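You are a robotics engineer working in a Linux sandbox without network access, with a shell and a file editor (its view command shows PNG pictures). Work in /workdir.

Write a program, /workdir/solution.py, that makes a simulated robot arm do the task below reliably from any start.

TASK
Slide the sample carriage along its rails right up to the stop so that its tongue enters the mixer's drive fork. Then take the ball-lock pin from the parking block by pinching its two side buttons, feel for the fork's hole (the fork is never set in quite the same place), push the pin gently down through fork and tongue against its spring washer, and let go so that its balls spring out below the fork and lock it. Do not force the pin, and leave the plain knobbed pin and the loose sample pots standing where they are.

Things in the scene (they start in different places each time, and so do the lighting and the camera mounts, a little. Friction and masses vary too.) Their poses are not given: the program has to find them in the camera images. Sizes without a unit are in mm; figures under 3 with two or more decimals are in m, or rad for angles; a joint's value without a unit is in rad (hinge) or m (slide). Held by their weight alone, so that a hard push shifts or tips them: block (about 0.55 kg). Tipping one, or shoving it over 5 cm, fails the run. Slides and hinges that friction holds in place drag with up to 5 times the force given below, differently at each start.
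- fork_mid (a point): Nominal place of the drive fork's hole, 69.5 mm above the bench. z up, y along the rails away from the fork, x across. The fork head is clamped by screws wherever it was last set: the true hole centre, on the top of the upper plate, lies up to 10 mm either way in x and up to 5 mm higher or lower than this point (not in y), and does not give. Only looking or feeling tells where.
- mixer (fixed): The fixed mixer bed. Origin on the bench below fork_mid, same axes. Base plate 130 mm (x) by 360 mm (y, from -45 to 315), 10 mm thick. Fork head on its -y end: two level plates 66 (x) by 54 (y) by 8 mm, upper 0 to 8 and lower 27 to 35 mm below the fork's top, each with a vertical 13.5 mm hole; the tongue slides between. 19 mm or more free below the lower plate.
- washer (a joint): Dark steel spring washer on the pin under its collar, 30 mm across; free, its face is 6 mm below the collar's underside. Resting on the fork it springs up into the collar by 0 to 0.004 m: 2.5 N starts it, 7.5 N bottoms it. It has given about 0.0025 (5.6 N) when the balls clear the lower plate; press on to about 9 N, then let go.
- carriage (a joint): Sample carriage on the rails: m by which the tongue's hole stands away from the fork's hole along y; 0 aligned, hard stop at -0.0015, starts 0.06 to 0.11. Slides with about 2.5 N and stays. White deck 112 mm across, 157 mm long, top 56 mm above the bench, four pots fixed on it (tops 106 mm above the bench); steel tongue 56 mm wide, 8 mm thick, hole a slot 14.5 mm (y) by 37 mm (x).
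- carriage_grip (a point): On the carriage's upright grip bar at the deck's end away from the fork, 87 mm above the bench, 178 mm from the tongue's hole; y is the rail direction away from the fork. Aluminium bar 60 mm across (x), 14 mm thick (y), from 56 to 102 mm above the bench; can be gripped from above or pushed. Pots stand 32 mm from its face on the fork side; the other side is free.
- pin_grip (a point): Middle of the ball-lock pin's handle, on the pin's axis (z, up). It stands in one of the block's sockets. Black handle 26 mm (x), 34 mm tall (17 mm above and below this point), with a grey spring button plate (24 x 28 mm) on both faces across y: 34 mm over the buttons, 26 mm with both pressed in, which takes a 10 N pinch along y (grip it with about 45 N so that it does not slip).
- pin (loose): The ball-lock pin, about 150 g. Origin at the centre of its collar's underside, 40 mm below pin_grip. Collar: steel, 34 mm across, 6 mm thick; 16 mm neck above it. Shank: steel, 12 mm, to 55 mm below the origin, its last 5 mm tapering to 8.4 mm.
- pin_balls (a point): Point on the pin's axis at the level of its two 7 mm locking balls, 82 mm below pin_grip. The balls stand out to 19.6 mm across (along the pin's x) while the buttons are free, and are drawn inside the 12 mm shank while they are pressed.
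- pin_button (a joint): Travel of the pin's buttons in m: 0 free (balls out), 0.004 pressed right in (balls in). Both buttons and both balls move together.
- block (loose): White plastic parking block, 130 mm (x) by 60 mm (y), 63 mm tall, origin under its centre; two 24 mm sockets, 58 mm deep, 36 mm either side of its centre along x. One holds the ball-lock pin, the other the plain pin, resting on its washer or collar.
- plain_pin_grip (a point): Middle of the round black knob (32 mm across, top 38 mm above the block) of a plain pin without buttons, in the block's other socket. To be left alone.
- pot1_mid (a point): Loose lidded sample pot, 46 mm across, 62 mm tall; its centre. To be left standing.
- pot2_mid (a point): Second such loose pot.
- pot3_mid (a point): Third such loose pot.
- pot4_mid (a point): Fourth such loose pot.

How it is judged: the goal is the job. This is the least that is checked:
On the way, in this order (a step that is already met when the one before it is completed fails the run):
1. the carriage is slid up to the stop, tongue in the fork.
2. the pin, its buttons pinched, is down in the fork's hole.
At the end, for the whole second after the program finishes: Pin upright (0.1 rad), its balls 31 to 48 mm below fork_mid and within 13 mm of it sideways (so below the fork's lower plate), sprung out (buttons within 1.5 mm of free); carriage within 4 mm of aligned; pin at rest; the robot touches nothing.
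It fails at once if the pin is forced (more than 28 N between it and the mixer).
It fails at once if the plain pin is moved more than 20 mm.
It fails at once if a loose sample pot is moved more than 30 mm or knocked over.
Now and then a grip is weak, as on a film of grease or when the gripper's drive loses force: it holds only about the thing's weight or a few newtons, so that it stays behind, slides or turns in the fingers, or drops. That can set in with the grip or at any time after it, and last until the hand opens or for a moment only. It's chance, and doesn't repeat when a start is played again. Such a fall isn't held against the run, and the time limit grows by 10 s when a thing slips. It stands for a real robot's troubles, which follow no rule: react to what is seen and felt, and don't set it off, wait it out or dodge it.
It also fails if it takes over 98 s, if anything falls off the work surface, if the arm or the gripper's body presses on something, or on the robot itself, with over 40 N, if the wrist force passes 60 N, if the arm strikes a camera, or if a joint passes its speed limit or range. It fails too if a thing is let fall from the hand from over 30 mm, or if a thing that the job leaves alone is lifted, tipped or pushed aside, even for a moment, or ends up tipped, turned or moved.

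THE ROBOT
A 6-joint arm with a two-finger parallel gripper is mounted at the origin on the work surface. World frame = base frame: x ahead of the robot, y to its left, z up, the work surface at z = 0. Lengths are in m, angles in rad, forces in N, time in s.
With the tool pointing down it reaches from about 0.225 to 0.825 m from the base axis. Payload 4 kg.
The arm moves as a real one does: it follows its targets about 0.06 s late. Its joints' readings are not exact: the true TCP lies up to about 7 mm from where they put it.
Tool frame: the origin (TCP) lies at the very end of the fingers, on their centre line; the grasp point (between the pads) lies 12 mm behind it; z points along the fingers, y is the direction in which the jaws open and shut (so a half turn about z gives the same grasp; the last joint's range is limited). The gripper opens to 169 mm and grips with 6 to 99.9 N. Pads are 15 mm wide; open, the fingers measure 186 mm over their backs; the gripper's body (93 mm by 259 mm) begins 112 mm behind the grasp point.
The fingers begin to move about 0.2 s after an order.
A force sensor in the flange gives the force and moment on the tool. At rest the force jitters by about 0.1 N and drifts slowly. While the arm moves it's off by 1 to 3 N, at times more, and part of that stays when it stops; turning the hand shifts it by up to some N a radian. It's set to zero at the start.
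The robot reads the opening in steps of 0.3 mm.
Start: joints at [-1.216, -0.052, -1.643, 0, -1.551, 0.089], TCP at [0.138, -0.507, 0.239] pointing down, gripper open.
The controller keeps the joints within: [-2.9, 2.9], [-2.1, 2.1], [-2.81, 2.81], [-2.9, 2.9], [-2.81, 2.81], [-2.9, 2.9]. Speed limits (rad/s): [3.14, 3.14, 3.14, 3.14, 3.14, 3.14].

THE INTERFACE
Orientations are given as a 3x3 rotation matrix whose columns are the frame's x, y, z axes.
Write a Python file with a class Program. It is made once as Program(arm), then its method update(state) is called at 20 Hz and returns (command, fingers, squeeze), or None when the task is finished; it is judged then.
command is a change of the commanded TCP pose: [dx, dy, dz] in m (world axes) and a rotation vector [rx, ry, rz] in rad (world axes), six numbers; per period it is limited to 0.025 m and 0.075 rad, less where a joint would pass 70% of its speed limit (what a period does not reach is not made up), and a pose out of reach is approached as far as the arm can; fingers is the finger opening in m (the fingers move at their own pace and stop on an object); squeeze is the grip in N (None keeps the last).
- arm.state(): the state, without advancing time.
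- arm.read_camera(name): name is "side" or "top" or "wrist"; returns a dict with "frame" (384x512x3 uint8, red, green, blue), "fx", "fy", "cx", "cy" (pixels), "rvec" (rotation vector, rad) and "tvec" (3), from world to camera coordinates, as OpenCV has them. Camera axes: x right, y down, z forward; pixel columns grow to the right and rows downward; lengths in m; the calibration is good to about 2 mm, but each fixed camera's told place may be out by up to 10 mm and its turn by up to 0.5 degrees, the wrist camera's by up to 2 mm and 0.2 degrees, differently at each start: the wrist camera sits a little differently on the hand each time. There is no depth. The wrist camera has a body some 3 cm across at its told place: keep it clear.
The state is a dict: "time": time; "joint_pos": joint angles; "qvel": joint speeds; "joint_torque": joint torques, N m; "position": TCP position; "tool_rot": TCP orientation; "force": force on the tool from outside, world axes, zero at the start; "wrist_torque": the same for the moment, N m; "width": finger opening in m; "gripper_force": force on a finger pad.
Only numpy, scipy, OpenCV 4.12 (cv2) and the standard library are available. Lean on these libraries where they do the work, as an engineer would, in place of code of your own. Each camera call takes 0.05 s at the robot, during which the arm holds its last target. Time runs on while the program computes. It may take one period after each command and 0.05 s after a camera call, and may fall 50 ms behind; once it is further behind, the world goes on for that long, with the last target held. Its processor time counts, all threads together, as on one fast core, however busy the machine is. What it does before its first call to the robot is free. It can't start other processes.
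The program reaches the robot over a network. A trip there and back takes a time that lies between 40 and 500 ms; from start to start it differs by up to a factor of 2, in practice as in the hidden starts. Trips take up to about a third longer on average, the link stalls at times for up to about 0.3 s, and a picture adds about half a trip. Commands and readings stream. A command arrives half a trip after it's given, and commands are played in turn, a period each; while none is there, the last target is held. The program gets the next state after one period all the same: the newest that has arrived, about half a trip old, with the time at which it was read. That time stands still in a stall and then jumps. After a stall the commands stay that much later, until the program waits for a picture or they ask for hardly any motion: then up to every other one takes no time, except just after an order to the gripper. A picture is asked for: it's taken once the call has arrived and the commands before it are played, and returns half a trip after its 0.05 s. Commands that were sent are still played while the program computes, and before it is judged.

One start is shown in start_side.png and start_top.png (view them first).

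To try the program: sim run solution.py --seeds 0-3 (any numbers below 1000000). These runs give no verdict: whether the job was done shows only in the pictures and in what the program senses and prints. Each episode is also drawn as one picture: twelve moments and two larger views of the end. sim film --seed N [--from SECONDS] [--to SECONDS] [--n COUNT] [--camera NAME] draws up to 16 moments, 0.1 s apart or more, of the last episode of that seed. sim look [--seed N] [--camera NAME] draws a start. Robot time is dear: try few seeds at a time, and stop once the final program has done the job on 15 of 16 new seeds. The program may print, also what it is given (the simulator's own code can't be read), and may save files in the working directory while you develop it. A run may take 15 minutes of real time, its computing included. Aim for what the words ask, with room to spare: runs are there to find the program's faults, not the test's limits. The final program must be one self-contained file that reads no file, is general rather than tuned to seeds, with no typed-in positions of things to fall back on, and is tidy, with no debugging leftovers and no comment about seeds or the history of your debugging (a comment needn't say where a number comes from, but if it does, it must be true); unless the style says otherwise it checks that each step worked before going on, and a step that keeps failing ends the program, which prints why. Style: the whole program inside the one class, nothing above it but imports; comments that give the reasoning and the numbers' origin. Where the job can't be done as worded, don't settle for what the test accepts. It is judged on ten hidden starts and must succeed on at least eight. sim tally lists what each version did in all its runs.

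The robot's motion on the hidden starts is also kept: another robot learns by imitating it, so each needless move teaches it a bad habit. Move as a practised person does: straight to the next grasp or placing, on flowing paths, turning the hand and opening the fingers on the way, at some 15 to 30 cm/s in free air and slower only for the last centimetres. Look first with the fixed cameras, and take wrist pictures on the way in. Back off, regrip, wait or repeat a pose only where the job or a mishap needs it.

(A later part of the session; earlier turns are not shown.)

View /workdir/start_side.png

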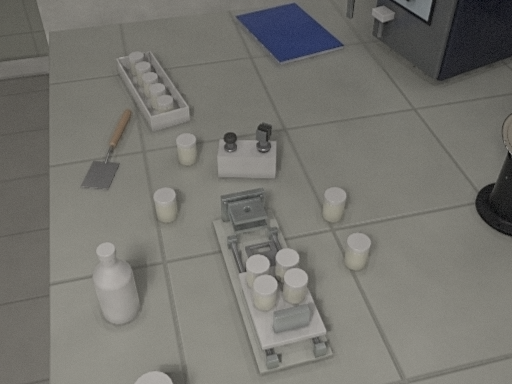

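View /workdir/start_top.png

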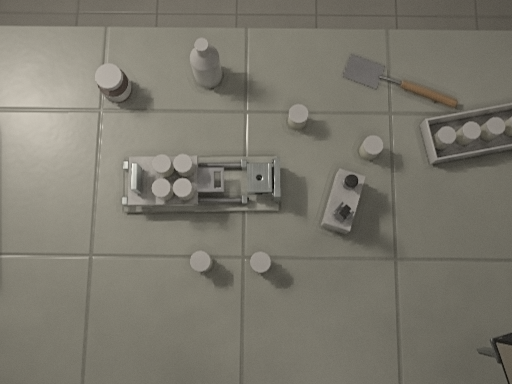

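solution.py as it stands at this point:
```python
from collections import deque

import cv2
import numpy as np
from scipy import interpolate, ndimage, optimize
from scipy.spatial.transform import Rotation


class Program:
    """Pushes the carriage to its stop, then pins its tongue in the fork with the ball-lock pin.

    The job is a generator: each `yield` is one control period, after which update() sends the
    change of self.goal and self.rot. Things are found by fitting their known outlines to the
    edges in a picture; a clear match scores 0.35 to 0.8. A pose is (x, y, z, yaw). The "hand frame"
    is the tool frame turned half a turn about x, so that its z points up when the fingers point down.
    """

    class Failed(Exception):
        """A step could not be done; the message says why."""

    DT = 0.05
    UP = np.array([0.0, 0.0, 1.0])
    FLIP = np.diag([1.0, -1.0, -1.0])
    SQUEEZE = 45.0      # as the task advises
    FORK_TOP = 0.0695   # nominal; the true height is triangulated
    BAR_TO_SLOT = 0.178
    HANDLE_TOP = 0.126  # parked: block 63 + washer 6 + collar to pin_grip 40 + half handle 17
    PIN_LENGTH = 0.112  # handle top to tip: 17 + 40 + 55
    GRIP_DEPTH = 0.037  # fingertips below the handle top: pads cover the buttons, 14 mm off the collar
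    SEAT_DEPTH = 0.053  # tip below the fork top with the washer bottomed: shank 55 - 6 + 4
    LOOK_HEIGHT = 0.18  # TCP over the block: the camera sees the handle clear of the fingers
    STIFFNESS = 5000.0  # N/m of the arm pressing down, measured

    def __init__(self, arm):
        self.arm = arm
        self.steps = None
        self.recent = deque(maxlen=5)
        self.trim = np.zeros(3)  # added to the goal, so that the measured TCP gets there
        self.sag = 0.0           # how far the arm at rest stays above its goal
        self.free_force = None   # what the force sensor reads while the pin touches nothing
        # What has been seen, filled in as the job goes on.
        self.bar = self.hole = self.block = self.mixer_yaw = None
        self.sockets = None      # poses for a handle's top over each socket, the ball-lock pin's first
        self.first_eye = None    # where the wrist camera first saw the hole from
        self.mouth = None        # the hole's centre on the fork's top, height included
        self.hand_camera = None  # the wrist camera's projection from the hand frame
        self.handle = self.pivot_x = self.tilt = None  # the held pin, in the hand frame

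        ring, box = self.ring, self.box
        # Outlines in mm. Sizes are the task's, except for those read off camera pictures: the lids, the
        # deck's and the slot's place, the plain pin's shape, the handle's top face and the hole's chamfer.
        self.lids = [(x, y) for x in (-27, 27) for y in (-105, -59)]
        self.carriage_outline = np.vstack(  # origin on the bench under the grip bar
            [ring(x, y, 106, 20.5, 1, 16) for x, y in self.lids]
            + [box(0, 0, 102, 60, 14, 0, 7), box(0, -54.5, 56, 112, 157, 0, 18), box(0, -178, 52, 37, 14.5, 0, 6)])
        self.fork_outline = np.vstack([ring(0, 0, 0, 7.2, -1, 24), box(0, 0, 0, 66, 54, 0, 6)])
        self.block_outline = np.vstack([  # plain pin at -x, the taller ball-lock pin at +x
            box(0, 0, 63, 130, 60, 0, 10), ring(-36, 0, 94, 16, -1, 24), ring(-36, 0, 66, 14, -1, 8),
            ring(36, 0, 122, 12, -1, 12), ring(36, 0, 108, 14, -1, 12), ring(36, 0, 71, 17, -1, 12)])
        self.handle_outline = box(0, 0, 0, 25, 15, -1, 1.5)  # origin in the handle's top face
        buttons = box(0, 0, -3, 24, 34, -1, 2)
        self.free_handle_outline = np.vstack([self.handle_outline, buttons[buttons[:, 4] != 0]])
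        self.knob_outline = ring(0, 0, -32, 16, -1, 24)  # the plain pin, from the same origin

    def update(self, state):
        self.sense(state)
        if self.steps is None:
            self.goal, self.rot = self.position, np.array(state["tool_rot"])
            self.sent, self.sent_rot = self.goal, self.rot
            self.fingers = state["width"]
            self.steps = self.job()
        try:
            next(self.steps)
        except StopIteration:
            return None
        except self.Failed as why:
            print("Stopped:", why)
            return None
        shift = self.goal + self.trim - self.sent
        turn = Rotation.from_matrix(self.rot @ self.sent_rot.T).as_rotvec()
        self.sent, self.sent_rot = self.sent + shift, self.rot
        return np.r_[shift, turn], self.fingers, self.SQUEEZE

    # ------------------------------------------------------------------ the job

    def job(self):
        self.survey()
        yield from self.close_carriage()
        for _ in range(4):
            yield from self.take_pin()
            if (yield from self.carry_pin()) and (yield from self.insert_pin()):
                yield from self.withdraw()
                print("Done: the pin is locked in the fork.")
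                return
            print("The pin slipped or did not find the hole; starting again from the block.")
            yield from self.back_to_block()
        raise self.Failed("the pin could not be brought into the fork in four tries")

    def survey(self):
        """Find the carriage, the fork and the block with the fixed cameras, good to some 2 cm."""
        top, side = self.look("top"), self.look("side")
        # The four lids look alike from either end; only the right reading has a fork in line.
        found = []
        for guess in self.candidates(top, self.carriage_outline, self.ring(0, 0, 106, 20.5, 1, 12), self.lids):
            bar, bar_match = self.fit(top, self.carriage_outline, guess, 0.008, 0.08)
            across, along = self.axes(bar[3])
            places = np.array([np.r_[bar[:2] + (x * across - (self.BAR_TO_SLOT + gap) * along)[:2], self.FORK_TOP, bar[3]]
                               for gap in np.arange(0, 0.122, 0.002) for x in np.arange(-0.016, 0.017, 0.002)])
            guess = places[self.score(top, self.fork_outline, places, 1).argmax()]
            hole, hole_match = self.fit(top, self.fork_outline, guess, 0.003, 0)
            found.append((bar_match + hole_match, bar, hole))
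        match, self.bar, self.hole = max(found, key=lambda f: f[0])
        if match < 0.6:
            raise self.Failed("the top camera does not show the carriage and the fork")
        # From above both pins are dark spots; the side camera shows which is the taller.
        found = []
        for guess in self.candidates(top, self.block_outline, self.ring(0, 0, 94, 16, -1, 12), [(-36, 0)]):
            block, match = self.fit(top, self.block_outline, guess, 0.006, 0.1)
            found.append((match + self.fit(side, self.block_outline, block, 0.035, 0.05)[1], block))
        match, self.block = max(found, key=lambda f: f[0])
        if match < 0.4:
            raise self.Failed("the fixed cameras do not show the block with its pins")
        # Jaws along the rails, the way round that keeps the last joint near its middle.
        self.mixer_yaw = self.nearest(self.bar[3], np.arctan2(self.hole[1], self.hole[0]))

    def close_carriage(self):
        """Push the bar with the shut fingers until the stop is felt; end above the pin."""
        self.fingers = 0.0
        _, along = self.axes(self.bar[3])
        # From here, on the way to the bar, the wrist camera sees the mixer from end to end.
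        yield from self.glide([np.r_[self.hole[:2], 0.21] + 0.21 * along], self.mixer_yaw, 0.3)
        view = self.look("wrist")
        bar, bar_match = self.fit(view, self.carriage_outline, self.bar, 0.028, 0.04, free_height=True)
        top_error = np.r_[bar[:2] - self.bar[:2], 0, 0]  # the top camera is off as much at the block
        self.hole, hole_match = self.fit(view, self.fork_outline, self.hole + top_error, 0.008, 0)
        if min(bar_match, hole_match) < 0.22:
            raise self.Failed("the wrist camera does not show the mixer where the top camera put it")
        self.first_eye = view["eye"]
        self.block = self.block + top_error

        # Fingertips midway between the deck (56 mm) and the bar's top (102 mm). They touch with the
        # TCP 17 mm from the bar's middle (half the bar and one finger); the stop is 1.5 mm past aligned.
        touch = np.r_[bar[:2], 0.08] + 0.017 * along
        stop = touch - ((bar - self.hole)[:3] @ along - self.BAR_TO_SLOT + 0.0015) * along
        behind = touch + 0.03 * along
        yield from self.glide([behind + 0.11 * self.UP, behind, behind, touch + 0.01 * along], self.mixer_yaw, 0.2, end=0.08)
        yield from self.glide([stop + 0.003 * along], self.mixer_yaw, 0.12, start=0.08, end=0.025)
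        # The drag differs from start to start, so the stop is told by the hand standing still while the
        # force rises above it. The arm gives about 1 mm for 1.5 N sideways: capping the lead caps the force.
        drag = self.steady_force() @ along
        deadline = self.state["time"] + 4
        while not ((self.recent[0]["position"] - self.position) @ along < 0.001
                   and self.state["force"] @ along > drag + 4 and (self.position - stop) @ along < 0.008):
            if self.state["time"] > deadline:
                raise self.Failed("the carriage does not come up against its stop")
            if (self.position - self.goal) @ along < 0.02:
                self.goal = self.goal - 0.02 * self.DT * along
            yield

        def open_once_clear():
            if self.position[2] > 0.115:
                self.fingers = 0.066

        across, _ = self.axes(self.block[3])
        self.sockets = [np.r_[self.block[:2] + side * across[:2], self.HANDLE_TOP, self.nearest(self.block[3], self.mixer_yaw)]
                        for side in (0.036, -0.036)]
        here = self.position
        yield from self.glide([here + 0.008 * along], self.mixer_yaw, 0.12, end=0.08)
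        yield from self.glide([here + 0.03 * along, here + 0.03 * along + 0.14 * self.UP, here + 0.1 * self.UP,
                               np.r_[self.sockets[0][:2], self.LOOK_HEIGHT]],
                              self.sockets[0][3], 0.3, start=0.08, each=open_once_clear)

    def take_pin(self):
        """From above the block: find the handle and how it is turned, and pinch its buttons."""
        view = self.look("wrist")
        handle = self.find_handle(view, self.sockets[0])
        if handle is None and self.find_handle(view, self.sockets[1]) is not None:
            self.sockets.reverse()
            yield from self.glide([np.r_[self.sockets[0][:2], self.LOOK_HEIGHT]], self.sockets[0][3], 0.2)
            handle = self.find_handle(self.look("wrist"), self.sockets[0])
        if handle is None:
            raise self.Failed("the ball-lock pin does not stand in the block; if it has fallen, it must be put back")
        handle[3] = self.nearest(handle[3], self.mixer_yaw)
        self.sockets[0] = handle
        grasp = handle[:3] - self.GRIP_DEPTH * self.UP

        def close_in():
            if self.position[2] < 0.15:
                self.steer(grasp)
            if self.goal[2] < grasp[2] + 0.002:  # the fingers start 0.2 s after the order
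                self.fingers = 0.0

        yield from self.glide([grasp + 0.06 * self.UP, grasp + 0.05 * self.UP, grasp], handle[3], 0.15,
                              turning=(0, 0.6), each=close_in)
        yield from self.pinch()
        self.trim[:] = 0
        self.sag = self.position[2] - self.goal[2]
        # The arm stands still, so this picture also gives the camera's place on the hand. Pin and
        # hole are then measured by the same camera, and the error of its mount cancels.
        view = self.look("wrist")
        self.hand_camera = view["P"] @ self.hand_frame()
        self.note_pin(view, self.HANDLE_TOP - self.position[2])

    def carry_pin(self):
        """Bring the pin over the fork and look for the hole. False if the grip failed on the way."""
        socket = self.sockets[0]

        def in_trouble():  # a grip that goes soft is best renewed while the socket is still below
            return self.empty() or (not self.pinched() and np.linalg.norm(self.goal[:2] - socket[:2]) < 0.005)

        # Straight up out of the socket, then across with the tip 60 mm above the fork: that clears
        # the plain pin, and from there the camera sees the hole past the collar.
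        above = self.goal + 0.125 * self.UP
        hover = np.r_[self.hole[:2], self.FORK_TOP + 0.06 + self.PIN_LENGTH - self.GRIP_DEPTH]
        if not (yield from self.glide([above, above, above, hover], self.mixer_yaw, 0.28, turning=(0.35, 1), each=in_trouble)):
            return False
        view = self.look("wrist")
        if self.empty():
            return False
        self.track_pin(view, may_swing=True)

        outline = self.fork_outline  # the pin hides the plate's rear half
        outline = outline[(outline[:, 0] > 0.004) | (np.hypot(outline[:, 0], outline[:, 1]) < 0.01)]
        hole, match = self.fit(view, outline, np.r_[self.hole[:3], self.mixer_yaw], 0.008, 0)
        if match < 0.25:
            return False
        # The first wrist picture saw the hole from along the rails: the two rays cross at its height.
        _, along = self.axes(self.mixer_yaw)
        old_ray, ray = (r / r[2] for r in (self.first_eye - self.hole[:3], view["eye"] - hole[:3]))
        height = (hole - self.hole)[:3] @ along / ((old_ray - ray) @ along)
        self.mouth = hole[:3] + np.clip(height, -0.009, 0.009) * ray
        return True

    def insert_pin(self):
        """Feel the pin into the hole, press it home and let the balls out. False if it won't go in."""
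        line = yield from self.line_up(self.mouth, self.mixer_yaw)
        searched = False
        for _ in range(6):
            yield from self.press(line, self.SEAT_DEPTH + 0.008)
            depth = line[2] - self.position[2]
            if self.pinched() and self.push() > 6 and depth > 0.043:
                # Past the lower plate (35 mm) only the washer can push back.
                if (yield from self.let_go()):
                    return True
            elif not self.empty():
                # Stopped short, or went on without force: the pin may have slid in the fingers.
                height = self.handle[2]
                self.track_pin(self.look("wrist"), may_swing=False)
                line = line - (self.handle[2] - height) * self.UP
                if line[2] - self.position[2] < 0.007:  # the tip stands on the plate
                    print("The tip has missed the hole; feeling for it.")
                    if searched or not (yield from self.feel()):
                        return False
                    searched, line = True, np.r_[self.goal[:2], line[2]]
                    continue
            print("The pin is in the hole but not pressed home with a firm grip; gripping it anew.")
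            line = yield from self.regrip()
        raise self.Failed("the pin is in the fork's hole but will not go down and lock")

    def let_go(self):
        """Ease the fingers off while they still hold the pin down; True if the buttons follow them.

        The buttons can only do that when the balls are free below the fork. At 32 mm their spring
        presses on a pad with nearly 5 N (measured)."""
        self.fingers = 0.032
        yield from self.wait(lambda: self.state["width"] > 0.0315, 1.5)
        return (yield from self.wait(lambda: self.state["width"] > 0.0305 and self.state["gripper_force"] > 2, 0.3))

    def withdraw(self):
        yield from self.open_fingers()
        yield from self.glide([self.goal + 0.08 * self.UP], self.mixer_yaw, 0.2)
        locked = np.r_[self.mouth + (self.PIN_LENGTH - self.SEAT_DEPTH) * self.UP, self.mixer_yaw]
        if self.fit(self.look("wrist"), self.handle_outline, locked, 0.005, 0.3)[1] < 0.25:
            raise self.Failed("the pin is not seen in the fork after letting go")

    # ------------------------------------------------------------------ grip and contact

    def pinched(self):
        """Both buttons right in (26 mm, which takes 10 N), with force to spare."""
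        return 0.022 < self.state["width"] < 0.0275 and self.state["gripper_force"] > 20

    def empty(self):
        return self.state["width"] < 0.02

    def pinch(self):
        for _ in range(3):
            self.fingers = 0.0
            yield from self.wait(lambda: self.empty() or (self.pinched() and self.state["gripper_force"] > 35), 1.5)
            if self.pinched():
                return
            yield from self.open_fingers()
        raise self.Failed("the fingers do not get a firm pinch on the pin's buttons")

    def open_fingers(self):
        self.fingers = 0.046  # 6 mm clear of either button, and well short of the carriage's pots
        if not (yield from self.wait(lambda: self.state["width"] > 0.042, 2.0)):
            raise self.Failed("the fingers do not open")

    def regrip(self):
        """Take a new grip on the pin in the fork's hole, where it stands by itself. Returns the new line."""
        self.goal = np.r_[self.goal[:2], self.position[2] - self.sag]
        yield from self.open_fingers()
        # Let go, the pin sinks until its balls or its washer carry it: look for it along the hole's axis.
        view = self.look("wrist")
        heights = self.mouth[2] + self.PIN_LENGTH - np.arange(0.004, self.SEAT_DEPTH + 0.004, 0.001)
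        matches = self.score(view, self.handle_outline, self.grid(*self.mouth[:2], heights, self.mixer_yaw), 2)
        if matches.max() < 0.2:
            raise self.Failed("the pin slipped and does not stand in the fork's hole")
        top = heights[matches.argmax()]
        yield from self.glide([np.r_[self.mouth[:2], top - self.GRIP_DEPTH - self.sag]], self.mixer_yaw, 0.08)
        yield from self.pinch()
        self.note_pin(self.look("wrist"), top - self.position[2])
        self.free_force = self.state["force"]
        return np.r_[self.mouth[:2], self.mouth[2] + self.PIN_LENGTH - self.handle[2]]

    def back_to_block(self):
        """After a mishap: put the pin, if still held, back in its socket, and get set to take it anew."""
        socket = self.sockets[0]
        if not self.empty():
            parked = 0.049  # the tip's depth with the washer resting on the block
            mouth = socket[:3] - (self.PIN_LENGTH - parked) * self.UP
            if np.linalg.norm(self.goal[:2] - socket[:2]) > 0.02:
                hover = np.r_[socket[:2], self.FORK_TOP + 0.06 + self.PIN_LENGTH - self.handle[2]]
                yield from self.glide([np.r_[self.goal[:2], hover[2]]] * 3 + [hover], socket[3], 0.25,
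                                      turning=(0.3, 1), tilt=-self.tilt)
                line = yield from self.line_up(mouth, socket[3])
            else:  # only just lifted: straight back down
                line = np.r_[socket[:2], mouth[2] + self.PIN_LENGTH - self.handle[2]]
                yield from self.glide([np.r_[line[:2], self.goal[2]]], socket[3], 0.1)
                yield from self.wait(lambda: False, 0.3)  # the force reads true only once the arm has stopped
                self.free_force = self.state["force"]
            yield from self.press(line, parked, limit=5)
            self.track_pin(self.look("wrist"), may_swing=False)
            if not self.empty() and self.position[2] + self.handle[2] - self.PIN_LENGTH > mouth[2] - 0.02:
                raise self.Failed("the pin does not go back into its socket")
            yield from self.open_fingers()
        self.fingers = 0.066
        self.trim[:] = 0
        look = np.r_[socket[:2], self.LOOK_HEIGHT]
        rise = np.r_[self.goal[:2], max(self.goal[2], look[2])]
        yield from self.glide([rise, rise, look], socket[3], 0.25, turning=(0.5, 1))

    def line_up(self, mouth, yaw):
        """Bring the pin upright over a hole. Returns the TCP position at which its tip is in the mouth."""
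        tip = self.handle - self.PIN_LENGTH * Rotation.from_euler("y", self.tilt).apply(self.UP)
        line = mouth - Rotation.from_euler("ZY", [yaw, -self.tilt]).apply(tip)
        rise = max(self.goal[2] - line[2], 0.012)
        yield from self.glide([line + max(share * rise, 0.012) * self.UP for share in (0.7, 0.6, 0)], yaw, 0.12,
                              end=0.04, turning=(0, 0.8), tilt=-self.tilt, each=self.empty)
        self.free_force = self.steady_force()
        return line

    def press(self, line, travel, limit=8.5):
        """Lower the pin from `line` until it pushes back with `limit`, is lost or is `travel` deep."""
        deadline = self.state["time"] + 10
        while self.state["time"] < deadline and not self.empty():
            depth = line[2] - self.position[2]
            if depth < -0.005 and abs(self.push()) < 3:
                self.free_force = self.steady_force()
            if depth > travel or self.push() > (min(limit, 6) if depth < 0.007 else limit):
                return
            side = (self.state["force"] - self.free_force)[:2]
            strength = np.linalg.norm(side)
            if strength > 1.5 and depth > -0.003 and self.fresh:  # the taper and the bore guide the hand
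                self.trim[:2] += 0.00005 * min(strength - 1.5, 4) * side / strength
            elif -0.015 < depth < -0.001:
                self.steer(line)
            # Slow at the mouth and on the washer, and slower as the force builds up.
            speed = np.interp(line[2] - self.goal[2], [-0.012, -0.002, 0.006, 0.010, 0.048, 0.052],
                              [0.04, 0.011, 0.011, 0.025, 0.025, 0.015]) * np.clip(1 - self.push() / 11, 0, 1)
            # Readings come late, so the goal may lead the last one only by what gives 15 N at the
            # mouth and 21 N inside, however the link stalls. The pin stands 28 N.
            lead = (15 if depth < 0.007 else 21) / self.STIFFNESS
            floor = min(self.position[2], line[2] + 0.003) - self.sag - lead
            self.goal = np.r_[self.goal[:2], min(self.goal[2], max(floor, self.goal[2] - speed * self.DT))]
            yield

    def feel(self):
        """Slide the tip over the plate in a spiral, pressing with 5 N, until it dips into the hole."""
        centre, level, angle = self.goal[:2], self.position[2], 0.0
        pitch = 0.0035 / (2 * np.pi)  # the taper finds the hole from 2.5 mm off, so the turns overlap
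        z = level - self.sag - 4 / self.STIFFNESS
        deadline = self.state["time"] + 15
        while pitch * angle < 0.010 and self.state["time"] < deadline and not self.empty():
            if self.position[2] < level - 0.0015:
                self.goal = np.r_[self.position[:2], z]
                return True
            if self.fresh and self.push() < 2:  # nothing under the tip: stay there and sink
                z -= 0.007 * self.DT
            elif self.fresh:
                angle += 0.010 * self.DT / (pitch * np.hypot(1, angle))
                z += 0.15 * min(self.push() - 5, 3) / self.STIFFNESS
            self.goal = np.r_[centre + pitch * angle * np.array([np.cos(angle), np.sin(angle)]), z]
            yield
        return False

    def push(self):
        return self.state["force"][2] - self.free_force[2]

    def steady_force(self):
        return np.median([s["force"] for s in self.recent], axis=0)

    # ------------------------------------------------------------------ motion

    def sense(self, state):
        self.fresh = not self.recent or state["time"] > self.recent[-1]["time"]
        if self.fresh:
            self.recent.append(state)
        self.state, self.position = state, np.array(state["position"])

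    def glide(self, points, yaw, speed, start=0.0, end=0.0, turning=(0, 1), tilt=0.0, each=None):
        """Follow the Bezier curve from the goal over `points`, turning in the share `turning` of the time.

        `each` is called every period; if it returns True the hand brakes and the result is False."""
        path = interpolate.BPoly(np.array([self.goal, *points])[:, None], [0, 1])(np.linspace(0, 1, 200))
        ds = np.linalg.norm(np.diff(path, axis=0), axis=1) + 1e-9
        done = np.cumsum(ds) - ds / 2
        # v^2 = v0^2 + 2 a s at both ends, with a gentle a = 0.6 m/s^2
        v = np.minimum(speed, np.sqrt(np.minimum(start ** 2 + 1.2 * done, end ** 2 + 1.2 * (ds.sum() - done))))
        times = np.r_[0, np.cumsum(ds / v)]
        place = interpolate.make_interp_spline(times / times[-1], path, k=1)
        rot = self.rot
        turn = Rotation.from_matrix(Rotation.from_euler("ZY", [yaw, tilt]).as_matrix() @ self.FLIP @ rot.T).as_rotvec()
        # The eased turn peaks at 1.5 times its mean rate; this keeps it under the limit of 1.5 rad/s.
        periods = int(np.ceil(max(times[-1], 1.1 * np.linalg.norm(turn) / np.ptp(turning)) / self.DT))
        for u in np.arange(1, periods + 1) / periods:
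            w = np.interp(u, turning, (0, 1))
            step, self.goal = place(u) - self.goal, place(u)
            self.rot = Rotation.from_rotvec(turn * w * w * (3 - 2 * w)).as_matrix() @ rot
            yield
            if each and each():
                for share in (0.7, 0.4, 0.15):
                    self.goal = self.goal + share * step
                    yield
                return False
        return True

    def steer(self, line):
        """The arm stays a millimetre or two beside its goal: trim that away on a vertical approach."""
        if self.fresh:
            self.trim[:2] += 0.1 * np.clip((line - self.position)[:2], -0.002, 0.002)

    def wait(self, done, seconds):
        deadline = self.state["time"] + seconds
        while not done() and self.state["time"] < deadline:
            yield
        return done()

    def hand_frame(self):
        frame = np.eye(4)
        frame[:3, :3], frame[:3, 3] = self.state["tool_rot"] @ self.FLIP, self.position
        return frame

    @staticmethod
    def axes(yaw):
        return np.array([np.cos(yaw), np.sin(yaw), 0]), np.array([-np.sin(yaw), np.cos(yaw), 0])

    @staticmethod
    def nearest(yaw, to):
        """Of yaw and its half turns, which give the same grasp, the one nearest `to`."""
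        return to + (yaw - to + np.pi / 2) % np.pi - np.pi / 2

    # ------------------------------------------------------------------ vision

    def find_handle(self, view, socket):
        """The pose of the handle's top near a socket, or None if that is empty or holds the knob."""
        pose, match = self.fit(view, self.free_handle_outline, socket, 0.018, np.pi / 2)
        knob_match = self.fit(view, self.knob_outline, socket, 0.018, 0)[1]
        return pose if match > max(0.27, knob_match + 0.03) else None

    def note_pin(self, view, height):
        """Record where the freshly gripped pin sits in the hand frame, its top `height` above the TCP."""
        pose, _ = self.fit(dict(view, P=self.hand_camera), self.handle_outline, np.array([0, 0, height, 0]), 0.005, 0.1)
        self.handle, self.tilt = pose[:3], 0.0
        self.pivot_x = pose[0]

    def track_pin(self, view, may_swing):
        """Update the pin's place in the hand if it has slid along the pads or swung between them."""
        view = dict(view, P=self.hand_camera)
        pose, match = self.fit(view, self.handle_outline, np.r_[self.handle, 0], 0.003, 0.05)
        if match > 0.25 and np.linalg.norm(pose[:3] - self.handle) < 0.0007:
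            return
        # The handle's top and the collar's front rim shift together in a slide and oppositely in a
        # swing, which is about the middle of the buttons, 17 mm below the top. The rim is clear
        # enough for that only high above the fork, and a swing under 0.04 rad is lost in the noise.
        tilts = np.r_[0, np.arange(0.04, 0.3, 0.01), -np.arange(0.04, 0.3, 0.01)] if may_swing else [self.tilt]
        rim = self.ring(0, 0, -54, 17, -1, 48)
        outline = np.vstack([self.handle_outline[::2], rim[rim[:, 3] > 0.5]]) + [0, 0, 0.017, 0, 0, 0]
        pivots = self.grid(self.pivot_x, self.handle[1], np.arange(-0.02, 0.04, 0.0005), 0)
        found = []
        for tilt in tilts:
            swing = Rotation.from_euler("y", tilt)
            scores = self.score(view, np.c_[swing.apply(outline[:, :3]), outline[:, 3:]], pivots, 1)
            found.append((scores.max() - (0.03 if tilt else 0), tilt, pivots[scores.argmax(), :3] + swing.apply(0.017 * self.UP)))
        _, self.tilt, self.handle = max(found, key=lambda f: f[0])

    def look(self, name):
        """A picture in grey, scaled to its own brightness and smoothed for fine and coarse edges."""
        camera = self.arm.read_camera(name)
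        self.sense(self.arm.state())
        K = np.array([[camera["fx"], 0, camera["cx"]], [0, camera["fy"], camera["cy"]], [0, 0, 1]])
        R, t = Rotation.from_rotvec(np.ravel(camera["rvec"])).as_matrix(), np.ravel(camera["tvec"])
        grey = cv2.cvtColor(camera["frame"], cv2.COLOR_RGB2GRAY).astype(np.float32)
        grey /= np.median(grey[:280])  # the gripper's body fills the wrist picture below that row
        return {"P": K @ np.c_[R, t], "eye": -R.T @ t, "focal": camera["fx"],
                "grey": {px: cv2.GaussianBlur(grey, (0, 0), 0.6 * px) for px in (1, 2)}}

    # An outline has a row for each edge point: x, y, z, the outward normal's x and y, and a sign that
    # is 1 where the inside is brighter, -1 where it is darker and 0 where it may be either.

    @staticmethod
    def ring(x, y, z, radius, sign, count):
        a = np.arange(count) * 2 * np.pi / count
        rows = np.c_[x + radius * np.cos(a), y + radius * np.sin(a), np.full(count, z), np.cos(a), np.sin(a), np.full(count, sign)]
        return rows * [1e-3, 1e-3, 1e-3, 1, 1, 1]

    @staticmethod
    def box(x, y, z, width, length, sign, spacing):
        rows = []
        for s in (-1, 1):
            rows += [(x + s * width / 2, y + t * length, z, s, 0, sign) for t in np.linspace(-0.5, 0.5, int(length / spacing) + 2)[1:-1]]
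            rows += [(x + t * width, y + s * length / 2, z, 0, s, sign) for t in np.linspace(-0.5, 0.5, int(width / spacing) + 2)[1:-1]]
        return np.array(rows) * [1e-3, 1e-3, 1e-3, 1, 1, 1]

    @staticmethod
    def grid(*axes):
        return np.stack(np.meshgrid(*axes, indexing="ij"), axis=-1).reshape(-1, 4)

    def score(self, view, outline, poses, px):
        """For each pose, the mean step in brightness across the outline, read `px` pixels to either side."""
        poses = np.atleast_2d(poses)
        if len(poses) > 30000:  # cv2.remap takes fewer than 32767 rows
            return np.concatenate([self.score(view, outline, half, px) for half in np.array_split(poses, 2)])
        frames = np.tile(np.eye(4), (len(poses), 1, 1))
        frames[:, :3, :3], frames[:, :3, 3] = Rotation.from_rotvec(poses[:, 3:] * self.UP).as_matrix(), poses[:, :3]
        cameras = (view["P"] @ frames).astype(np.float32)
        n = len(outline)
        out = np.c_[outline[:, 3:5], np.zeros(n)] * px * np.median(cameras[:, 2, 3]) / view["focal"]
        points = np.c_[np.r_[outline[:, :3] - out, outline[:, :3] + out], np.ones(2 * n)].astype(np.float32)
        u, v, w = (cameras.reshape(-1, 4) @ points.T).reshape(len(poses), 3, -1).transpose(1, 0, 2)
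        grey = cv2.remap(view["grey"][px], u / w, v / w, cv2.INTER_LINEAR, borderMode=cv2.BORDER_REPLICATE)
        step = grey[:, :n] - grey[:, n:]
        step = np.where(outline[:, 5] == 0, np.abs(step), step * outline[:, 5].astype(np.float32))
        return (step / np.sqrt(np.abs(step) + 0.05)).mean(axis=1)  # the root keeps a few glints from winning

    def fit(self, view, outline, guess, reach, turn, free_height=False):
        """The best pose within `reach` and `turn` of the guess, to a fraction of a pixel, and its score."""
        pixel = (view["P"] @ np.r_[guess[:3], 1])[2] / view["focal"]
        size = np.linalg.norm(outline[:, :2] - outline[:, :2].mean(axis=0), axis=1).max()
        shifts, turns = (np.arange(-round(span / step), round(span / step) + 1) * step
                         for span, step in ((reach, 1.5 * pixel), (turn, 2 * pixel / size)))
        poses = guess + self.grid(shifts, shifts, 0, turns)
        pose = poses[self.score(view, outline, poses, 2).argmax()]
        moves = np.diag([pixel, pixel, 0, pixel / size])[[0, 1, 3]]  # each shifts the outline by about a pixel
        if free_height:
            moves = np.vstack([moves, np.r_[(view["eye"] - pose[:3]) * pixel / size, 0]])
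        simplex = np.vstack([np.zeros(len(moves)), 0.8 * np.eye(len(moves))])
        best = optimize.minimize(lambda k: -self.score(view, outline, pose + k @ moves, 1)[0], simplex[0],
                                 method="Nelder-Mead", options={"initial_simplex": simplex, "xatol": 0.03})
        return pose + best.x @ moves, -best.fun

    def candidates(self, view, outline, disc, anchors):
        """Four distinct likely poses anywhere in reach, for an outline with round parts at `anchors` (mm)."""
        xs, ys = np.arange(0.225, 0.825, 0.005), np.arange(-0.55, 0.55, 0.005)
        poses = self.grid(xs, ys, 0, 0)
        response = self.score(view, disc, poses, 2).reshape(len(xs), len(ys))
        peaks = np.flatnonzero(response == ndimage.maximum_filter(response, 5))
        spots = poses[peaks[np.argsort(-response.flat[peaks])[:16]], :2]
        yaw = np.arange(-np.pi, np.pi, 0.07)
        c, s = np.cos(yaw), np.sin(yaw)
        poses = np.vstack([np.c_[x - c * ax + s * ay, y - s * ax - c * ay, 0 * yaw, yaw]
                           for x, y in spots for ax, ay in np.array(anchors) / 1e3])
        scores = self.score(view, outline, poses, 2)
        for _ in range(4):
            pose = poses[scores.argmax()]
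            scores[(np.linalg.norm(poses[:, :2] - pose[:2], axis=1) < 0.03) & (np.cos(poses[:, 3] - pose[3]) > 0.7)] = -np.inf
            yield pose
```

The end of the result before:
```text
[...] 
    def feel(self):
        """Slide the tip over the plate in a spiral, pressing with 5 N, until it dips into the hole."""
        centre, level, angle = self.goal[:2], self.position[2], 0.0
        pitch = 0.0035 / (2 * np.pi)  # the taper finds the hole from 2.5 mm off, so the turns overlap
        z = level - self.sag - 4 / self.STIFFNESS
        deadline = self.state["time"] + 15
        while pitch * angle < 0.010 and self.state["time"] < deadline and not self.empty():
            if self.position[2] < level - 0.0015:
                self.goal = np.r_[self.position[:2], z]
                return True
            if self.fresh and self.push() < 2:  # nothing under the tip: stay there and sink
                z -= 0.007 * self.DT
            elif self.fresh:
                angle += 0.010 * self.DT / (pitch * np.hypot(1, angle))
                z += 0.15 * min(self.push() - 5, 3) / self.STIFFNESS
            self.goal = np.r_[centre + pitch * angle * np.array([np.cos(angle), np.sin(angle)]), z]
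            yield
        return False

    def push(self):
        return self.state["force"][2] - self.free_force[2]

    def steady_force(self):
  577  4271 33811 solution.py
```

```bash
cd /workdir; python3 - <<'E'
s=open('solution.py').read()
def rep(a,b):
    global s
    assert s.count(a)==1,(s.count(a),a)
    s=s.replace(a,b)
rep('is off as much at','is off about as much at')
rep('''            places = np.array([np.r_[bar[:2] + (x * across - (self.BAR_TO_SLOT + gap) * along)[:2], self.FORK_TOP, bar[3]]
''','''            aligned = np.r_[bar[:2], self.FORK_TOP] - self.BAR_TO_SLOT * along
            places = np.array([np.r_[aligned + x * across - gap * along, bar[3]]
''')
rep('''touch + 0.01 * along], self.mixer_yaw, 0.2, end=0.08)''','''touch + 0.01 * along],
                              self.mixer_yaw, 0.2, end=0.08)''')
rep('''        self.sockets = [np.r_[self.block[:2] + side * across[:2], self.HANDLE_TOP, self.nearest(self.block[3], self.mixer_yaw)]
                        for side in (0.036, -0.036)]
''','''        yaw = self.nearest(self.block[3], self.mixer_yaw)
        self.sockets = [np.r_[self.block[:2] + x * across[:2], self.HANDLE_TOP, yaw] for x in (0.036, -0.036)]
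''')
rep('''                               np.r_[self.sockets[0][:2], self.LOOK_HEIGHT]],
                              self.sockets[0][3], 0.3, start''','''                               np.r_[self.sockets[0][:2], self.LOOK_HEIGHT]], yaw, 0.3, start''')
rep('''hover], self.mixer_yaw, 0.28, turning=(0.35, 1), each=in_trouble)):''','''hover], self.mixer_yaw, 0.28,
                                      turning=(0.35, 1), each=in_trouble)):''')
rep('''        pose, _ = self.fit(dict(view, P=self.hand_camera), self.handle_outline,''','''        view = dict(view, P=self.hand_camera)
        pose, _ = self.fit(view, self.handle_outline,''')
rep('''            found.append((scores.max() - (0.03 if tilt else 0), tilt, pivots[scores.argmax(), :3] + swing.apply(0.017 * self.UP)))
''','''            top = pivots[scores.argmax(), :3] + swing.apply(0.017 * self.UP)
            found.append((scores.max() - (0.03 if tilt else 0), tilt, top))  # in doubt, upright
''')
rep('''        rows = np.c_[x + radius * np.cos(a), y + radius * np.sin(a), np.full(count, z), np.cos(a), np.sin(a), np.full(count, sign)]
''','''        c, s = np.cos(a), np.sin(a)
        rows = np.c_[x + radius * c, y + radius * s, np.full(count, z), c, s, np.full(count, sign)]
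''')
rep('''        rows = []
        for s in (-1, 1):
            rows += [(x + s * width / 2, y + t * length, z, s, 0, sign) for t in np.linspace(-0.5, 0.5, int(length / spacing) + 2)[1:-1]]
            rows += [(x + t * width, y + s * length / 2, z, 0, s, sign) for t in np.linspace(-0.5, 0.5, int(width / spacing) + 2)[1:-1]]
''','''        xs, ys = (np.linspace(-side / 2, side / 2, int(side / spacing) + 2)[1:-1] for side in (width, length))
        rows = []
        for s in (-1, 1):
            rows += [(x + s * width / 2, y + dy, z, s, 0, sign) for dy in ys]
            rows += [(x + dx, y + s * length / 2, z, 0, s, sign) for dx in xs]
''')
open('solution.py','w').write(s)
E
awk 'length>122{print NR": "length}' solution.py; sim run solution.py --seeds 100-103
```

```text
582: 126
seed 100: ran (21.72 s, 0.3 s of it while the program computed)
  peaks (forces smoothed over 0.04 s; joint_speed as a share of its limit): {'wrist_N': 12.89, 'joint_speed': 0.4}
  printed:
    Done: the pin is locked in the fork.
seed 101: ran (20.73 s, 0.34 s of it while the program computed)
  peaks (forces smoothed over 0.04 s; joint_speed as a share of its limit): {'wrist_N': 25.46, 'joint_speed': 0.37}
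  printed:
    Done: the pin is locked in the fork.
seed 102: ran (19.79 s, 0.31 s of it while the program computed)
  peaks (forces smoothed over 0.04 s; joint_speed as a share of its limit): {'wrist_N': 23.4, 'joint_speed': 0.42}
  printed:
    Done: the pin is locked in the fork.
seed 103: ran (20.97 s, 0.33 s of it while the program computed)
  peaks (forces smoothed over 0.04 s; joint_speed as a share of its limit): {'wrist_N': 24.4, 'joint_speed': 0.26}
  printed:
    Done: the pin is locked in the fork.
seed 100 drawn, picture: /workdir/pics/film_38_100.png
seed 101 drawn, picture: /workdir/pics/film_38_101.png
seed 102 drawn, picture: /workdir/pics/film_38_102.png
seed 103 drawn, picture: /workdir/pics/film_38_103.png
4 run
```

```bash
cd /workdir; sim run solution.py --seeds 104-107 | grep -v printed; sim run solution.py --seeds 108-111 | grep -v printed
```

View /workdir/pics/film_38_100.png

```text
seed 104: ran (20.8 s, 0.31 s of it while the program computed)
  peaks (forces smoothed over 0.04 s; joint_speed as a share of its limit): {'wrist_N': 20.62, 'joint_speed': 0.24}
    Done: the pin is locked in the fork.
seed 105: ran (20.68 s, 0.31 s of it while the program computed)
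  peaks (forces smoothed over 0.04 s; joint_speed as a share of its limit): {'wrist_N': 23.05, 'joint_speed': 0.26}
    Done: the pin is locked in the fork.
seed 106: ran (21.22 s, 0.35 s of it while the program computed)
  peaks (forces smoothed over 0.04 s; joint_speed as a share of its limit): {'wrist_N': 24.14, 'joint_speed': 0.23}
    Done: the pin is locked in the fork.
seed 107: ran (20.88 s, 0.35 s of it while the program computed)
  peaks (forces smoothed over 0.04 s; joint_speed as a share of its limit): {'wrist_N': 19.65, 'joint_speed': 0.25}
    Done: the pin is locked in the fork.
seed 104 drawn, picture: /workdir/pics/film_42_104.png
seed 105 drawn, picture: /workdir/pics/film_42_105.png
seed 106 drawn, picture: /workdir/pics/film_42_106.png
seed 107 drawn, picture: /workdir/pics/film_42_107.png
4 run
seed 108: ran (19.72 s, 0.34 s of it while the program computed)
  peaks (forces smoothed over 0.04 s; joint_speed as a share of its limit): {'wrist_N': 17.87, 'joint_speed': 0.42}
    Done: the pin is locked in the fork.
seed 109: ran (20.42 s, 0.33 s of it while the program computed)
  peaks (forces smoothed over 0.04 s; joint_speed as a share of its limit): {'wrist_N': 18.86, 'joint_speed': 0.41}
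    Done: the pin is locked in the fork.
seed 110: ran (20.34 s, 0.32 s of it while the program computed)
  peaks (forces smoothed over 0.04 s; joint_speed as a share of its limit): {'wrist_N': 21.03, 'joint_speed': 0.24}
    Done: the pin is locked in the fork.
seed 111: ran (20.06 s, 0.33 s of it while the program computed)
  peaks (forces smoothed over 0.04 s; joint_speed as a share of its limit): {'wrist_N': 22.14, 'joint_speed': 0.25}
    Done: the pin is locked in the fork.
seed 108 drawn, picture: /workdir/pics/film_46_108.png
seed 109 drawn, picture: /workdir/pics/film_46_109.png
seed 110 drawn, picture: /workdir/pics/film_46_110.png
seed 111 drawn, picture: /workdir/pics/film_46_111.png
4 run
```

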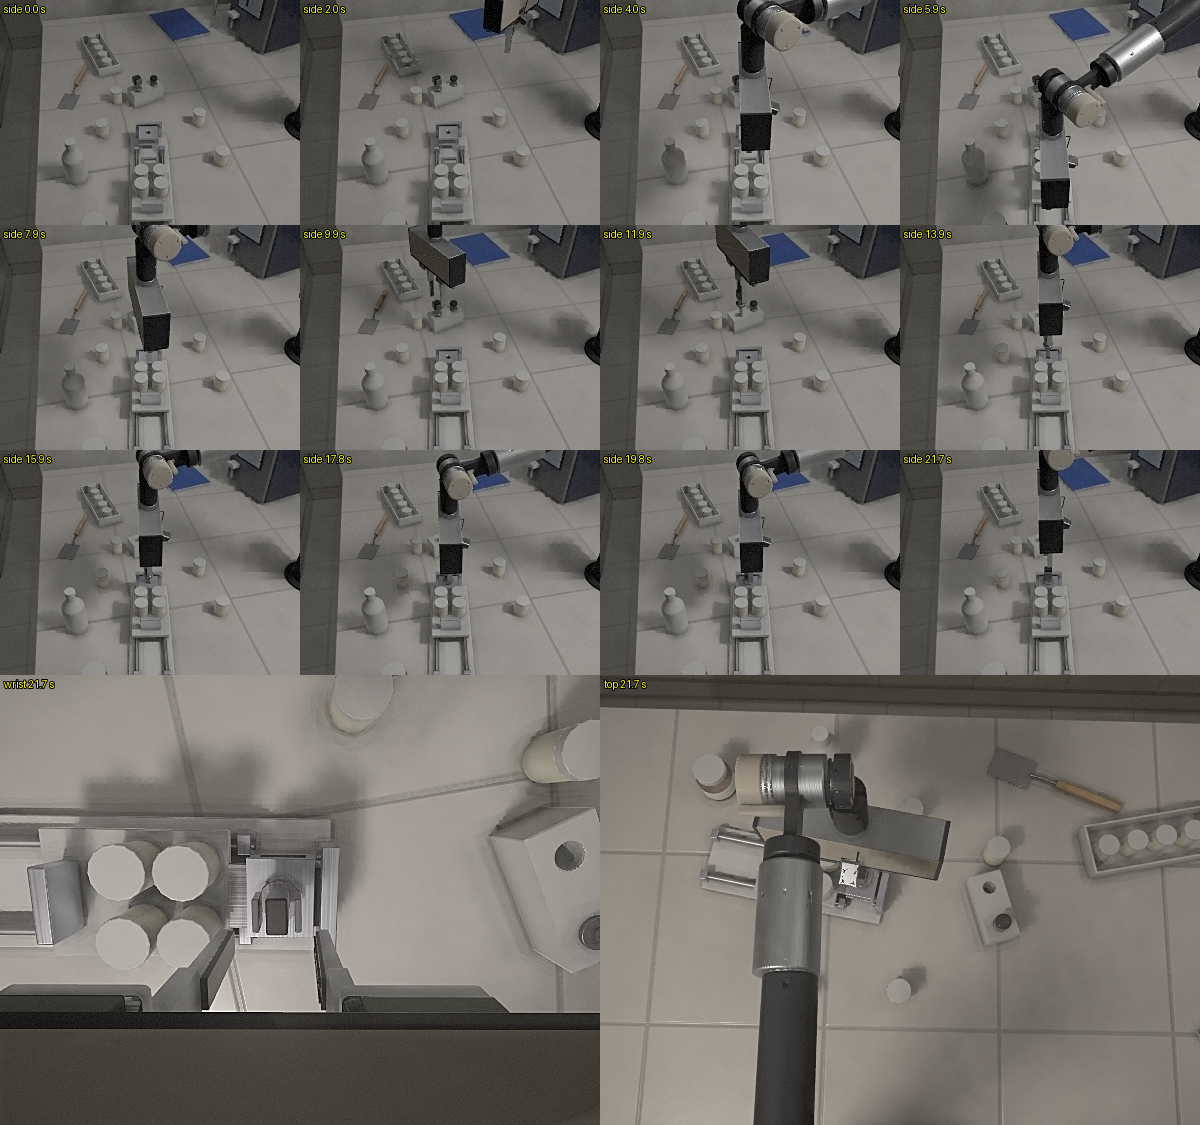

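```bash
cd /workdir; sim run solution.py --seeds 112-115 | grep -v printed; python3 -c "
import cv2,glob,numpy as np
F=[cv2.imread(glob.glob(f'pics/film_*_{s}.png')[0]) for s in range(100,116)]
I=[cv2.resize(f[800:1000,20:400],None,fx=1.3,fy=1.3,interpolation=cv2.INTER_CUBIC) for f in F]
cv2.imwrite('m.png',np.vstack([np.hstack(I[k:k+4]) for k in range(0,16,4)]))
I=[np.hstack([f[40:200,40:260],f[490:650,940:1160]]) for f in F]
cv2.imwrite('a.png',np.vstack([np.hstack(I[k:k+4]) for k in range(0,16,4)]))
"; sim tally
```

View /workdir/m.png

View /workdir/a.png

```text
seed 112: ran (20.18 s, 0.3 s of it while the program computed)
  peaks (forces smoothed over 0.04 s; joint_speed as a share of its limit): {'wrist_N': 20.37, 'joint_speed': 0.42}
    Done: the pin is locked in the fork.
seed 113: ran (19.71 s, 0.33 s of it while the program computed)
  peaks (forces smoothed over 0.04 s; joint_speed as a share of its limit): {'wrist_N': 19.91, 'joint_speed': 0.25}
    Done: the pin is locked in the fork.
seed 114: ran (19.57 s, 0.32 s of it while the program computed)
  peaks (forces smoothed over 0.04 s; joint_speed as a share of its limit): {'wrist_N': 22.46, 'joint_speed': 0.24}
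    Done: the pin is locked in the fork.
seed 115: ran (20.66 s, 0.31 s of it while the program computed)
  peaks (forces smoothed over 0.04 s; joint_speed as a share of its limit): {'wrist_N': 19.39, 'joint_speed': 0.26}
    Done: the pin is locked in the fork.
seed 112 drawn, picture: /workdir/pics/film_50_112.png
seed 113 drawn, picture: /workdir/pics/film_50_113.png
seed 114 drawn, picture: /workdir/pics/film_50_114.png
seed 115 drawn, picture: /workdir/pics/film_50_115.png
4 run
versions 1-3: 15 runs
version 4, dev.py: 1 runs, on seeds 0; peak wrist force 25 N, highest fall 0 mm, largest shift of a thing to be left alone 0 mm
version 5, dev.py: 6 runs, on seeds 1-6; peak wrist force 33 N, highest fall 0 mm, largest shift of a thing to be left alone 0 mm
version 6, dev.py: 4 runs, on seeds 7-10; peak wrist force 25 N, highest fall 0 mm, largest shift of a thing to be left alone 0 mm
version 7, dev.py: 1 runs, on seeds 11; peak wrist force 20 N, highest fall 0 mm, largest shift of a thing to be left alone 0 mm
version 8, dev.py: 1 runs, on seeds 12; peak wrist force 23 N, highest fall 0 mm, largest shift of a thing to be left alone 0 mm
version 9, dev.py: 1 runs, on seeds 13; peak wrist force 19 N, highest fall 0 mm, largest shift of a thing to be left alone 0 mm
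version 10, dev.py: 1 runs, on seeds 14; peak wrist force 19 N, highest fall 0 mm, largest shift of a thing to be left alone 0 mm
version 11, dev.py: 1 runs, on seeds 15; peak wrist force 21 N, highest fall 0 mm, largest shift of a thing to be left alone 0 mm
version 12, dev.py: 1 runs, on seeds 16; peak wrist force 20 N, highest fall 0 mm, largest shift of a thing to be left alone 0 mm
version 13, dev.py: 1 runs, on seeds 17; peak wrist force 23 N, highest fall 0 mm, largest shift of a thing to be left alone 0 mm
version 14, dev.py: 1 runs, on seeds 18; peak wrist force 24 N, highest fall 0 mm, largest shift of a thing to be left alone 0 mm
version 15, solution.py as it stands: 16 runs, on seeds 100-115; peak wrist force 26 N, highest fall 0 mm, largest shift of a thing to be left alone 0 mm
```

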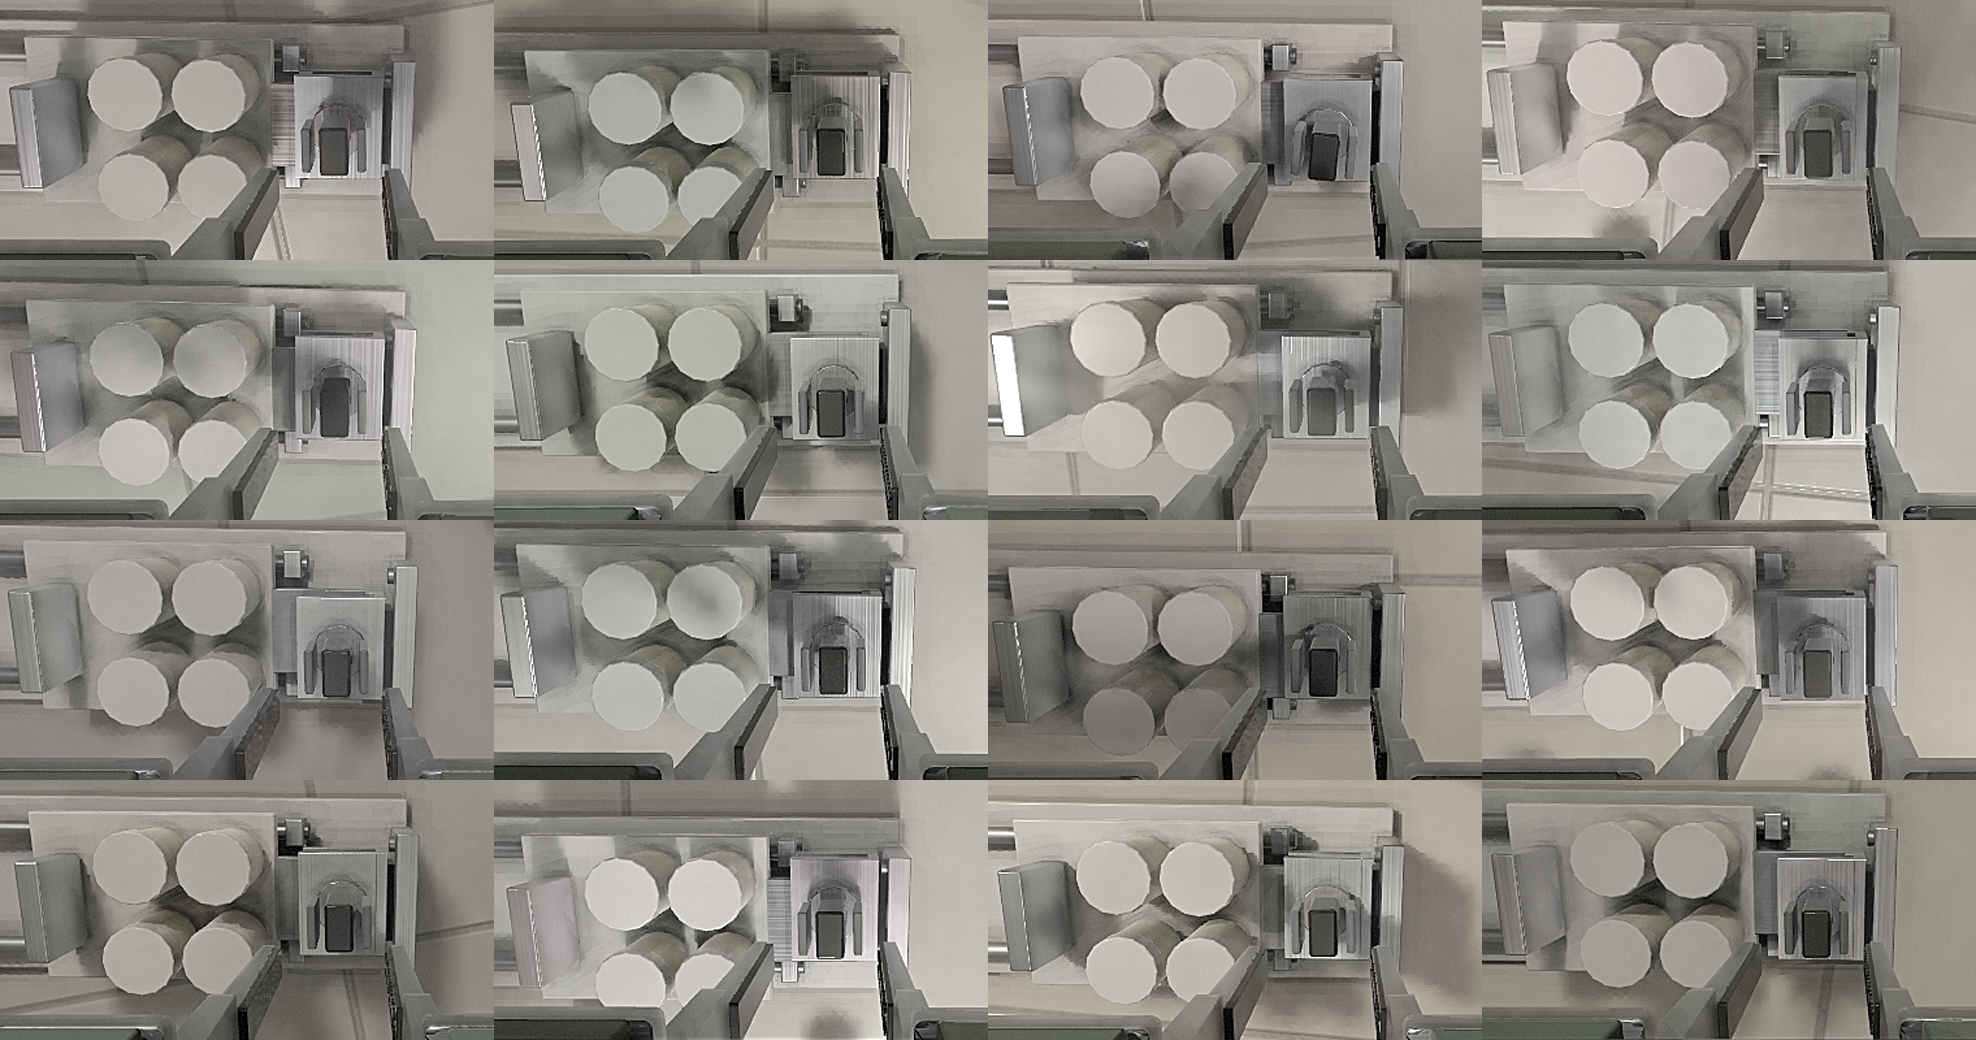

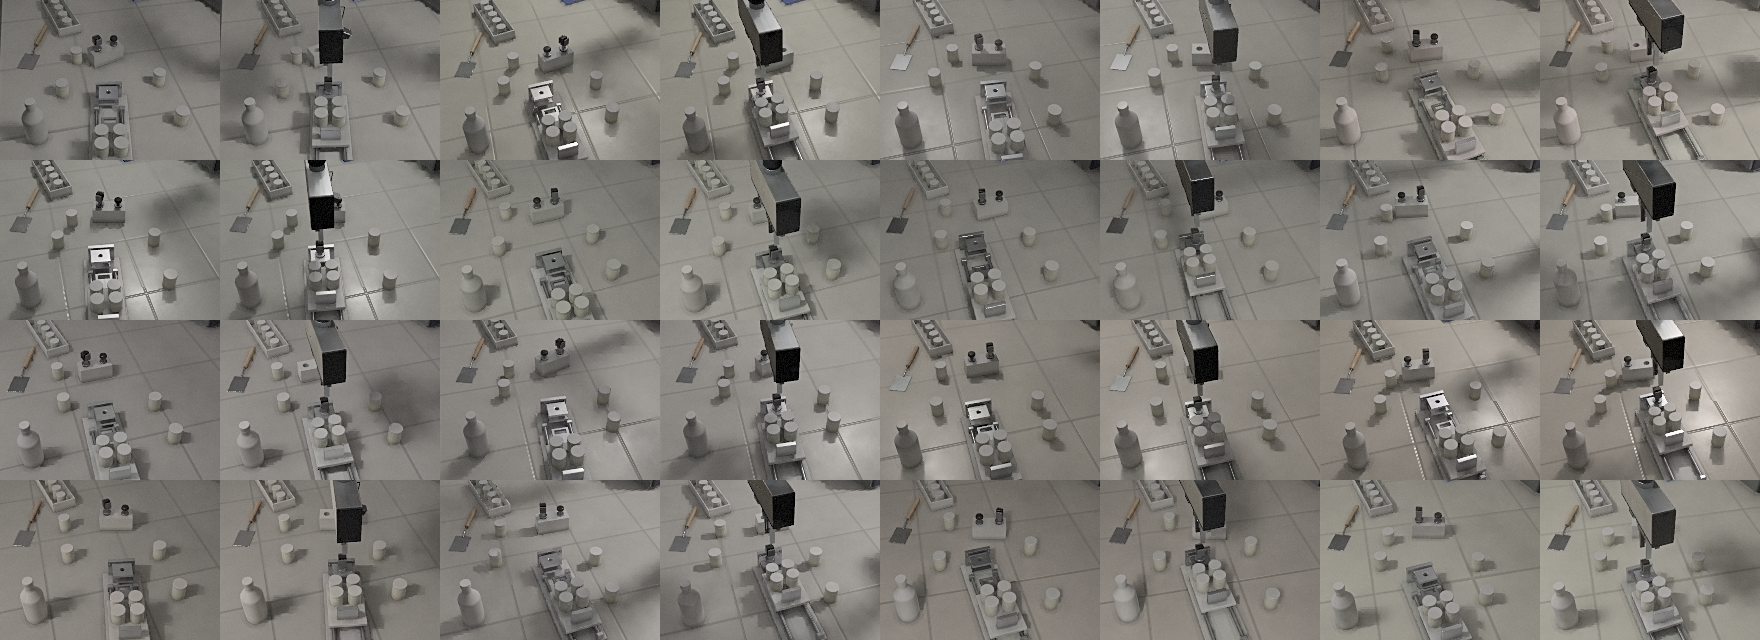

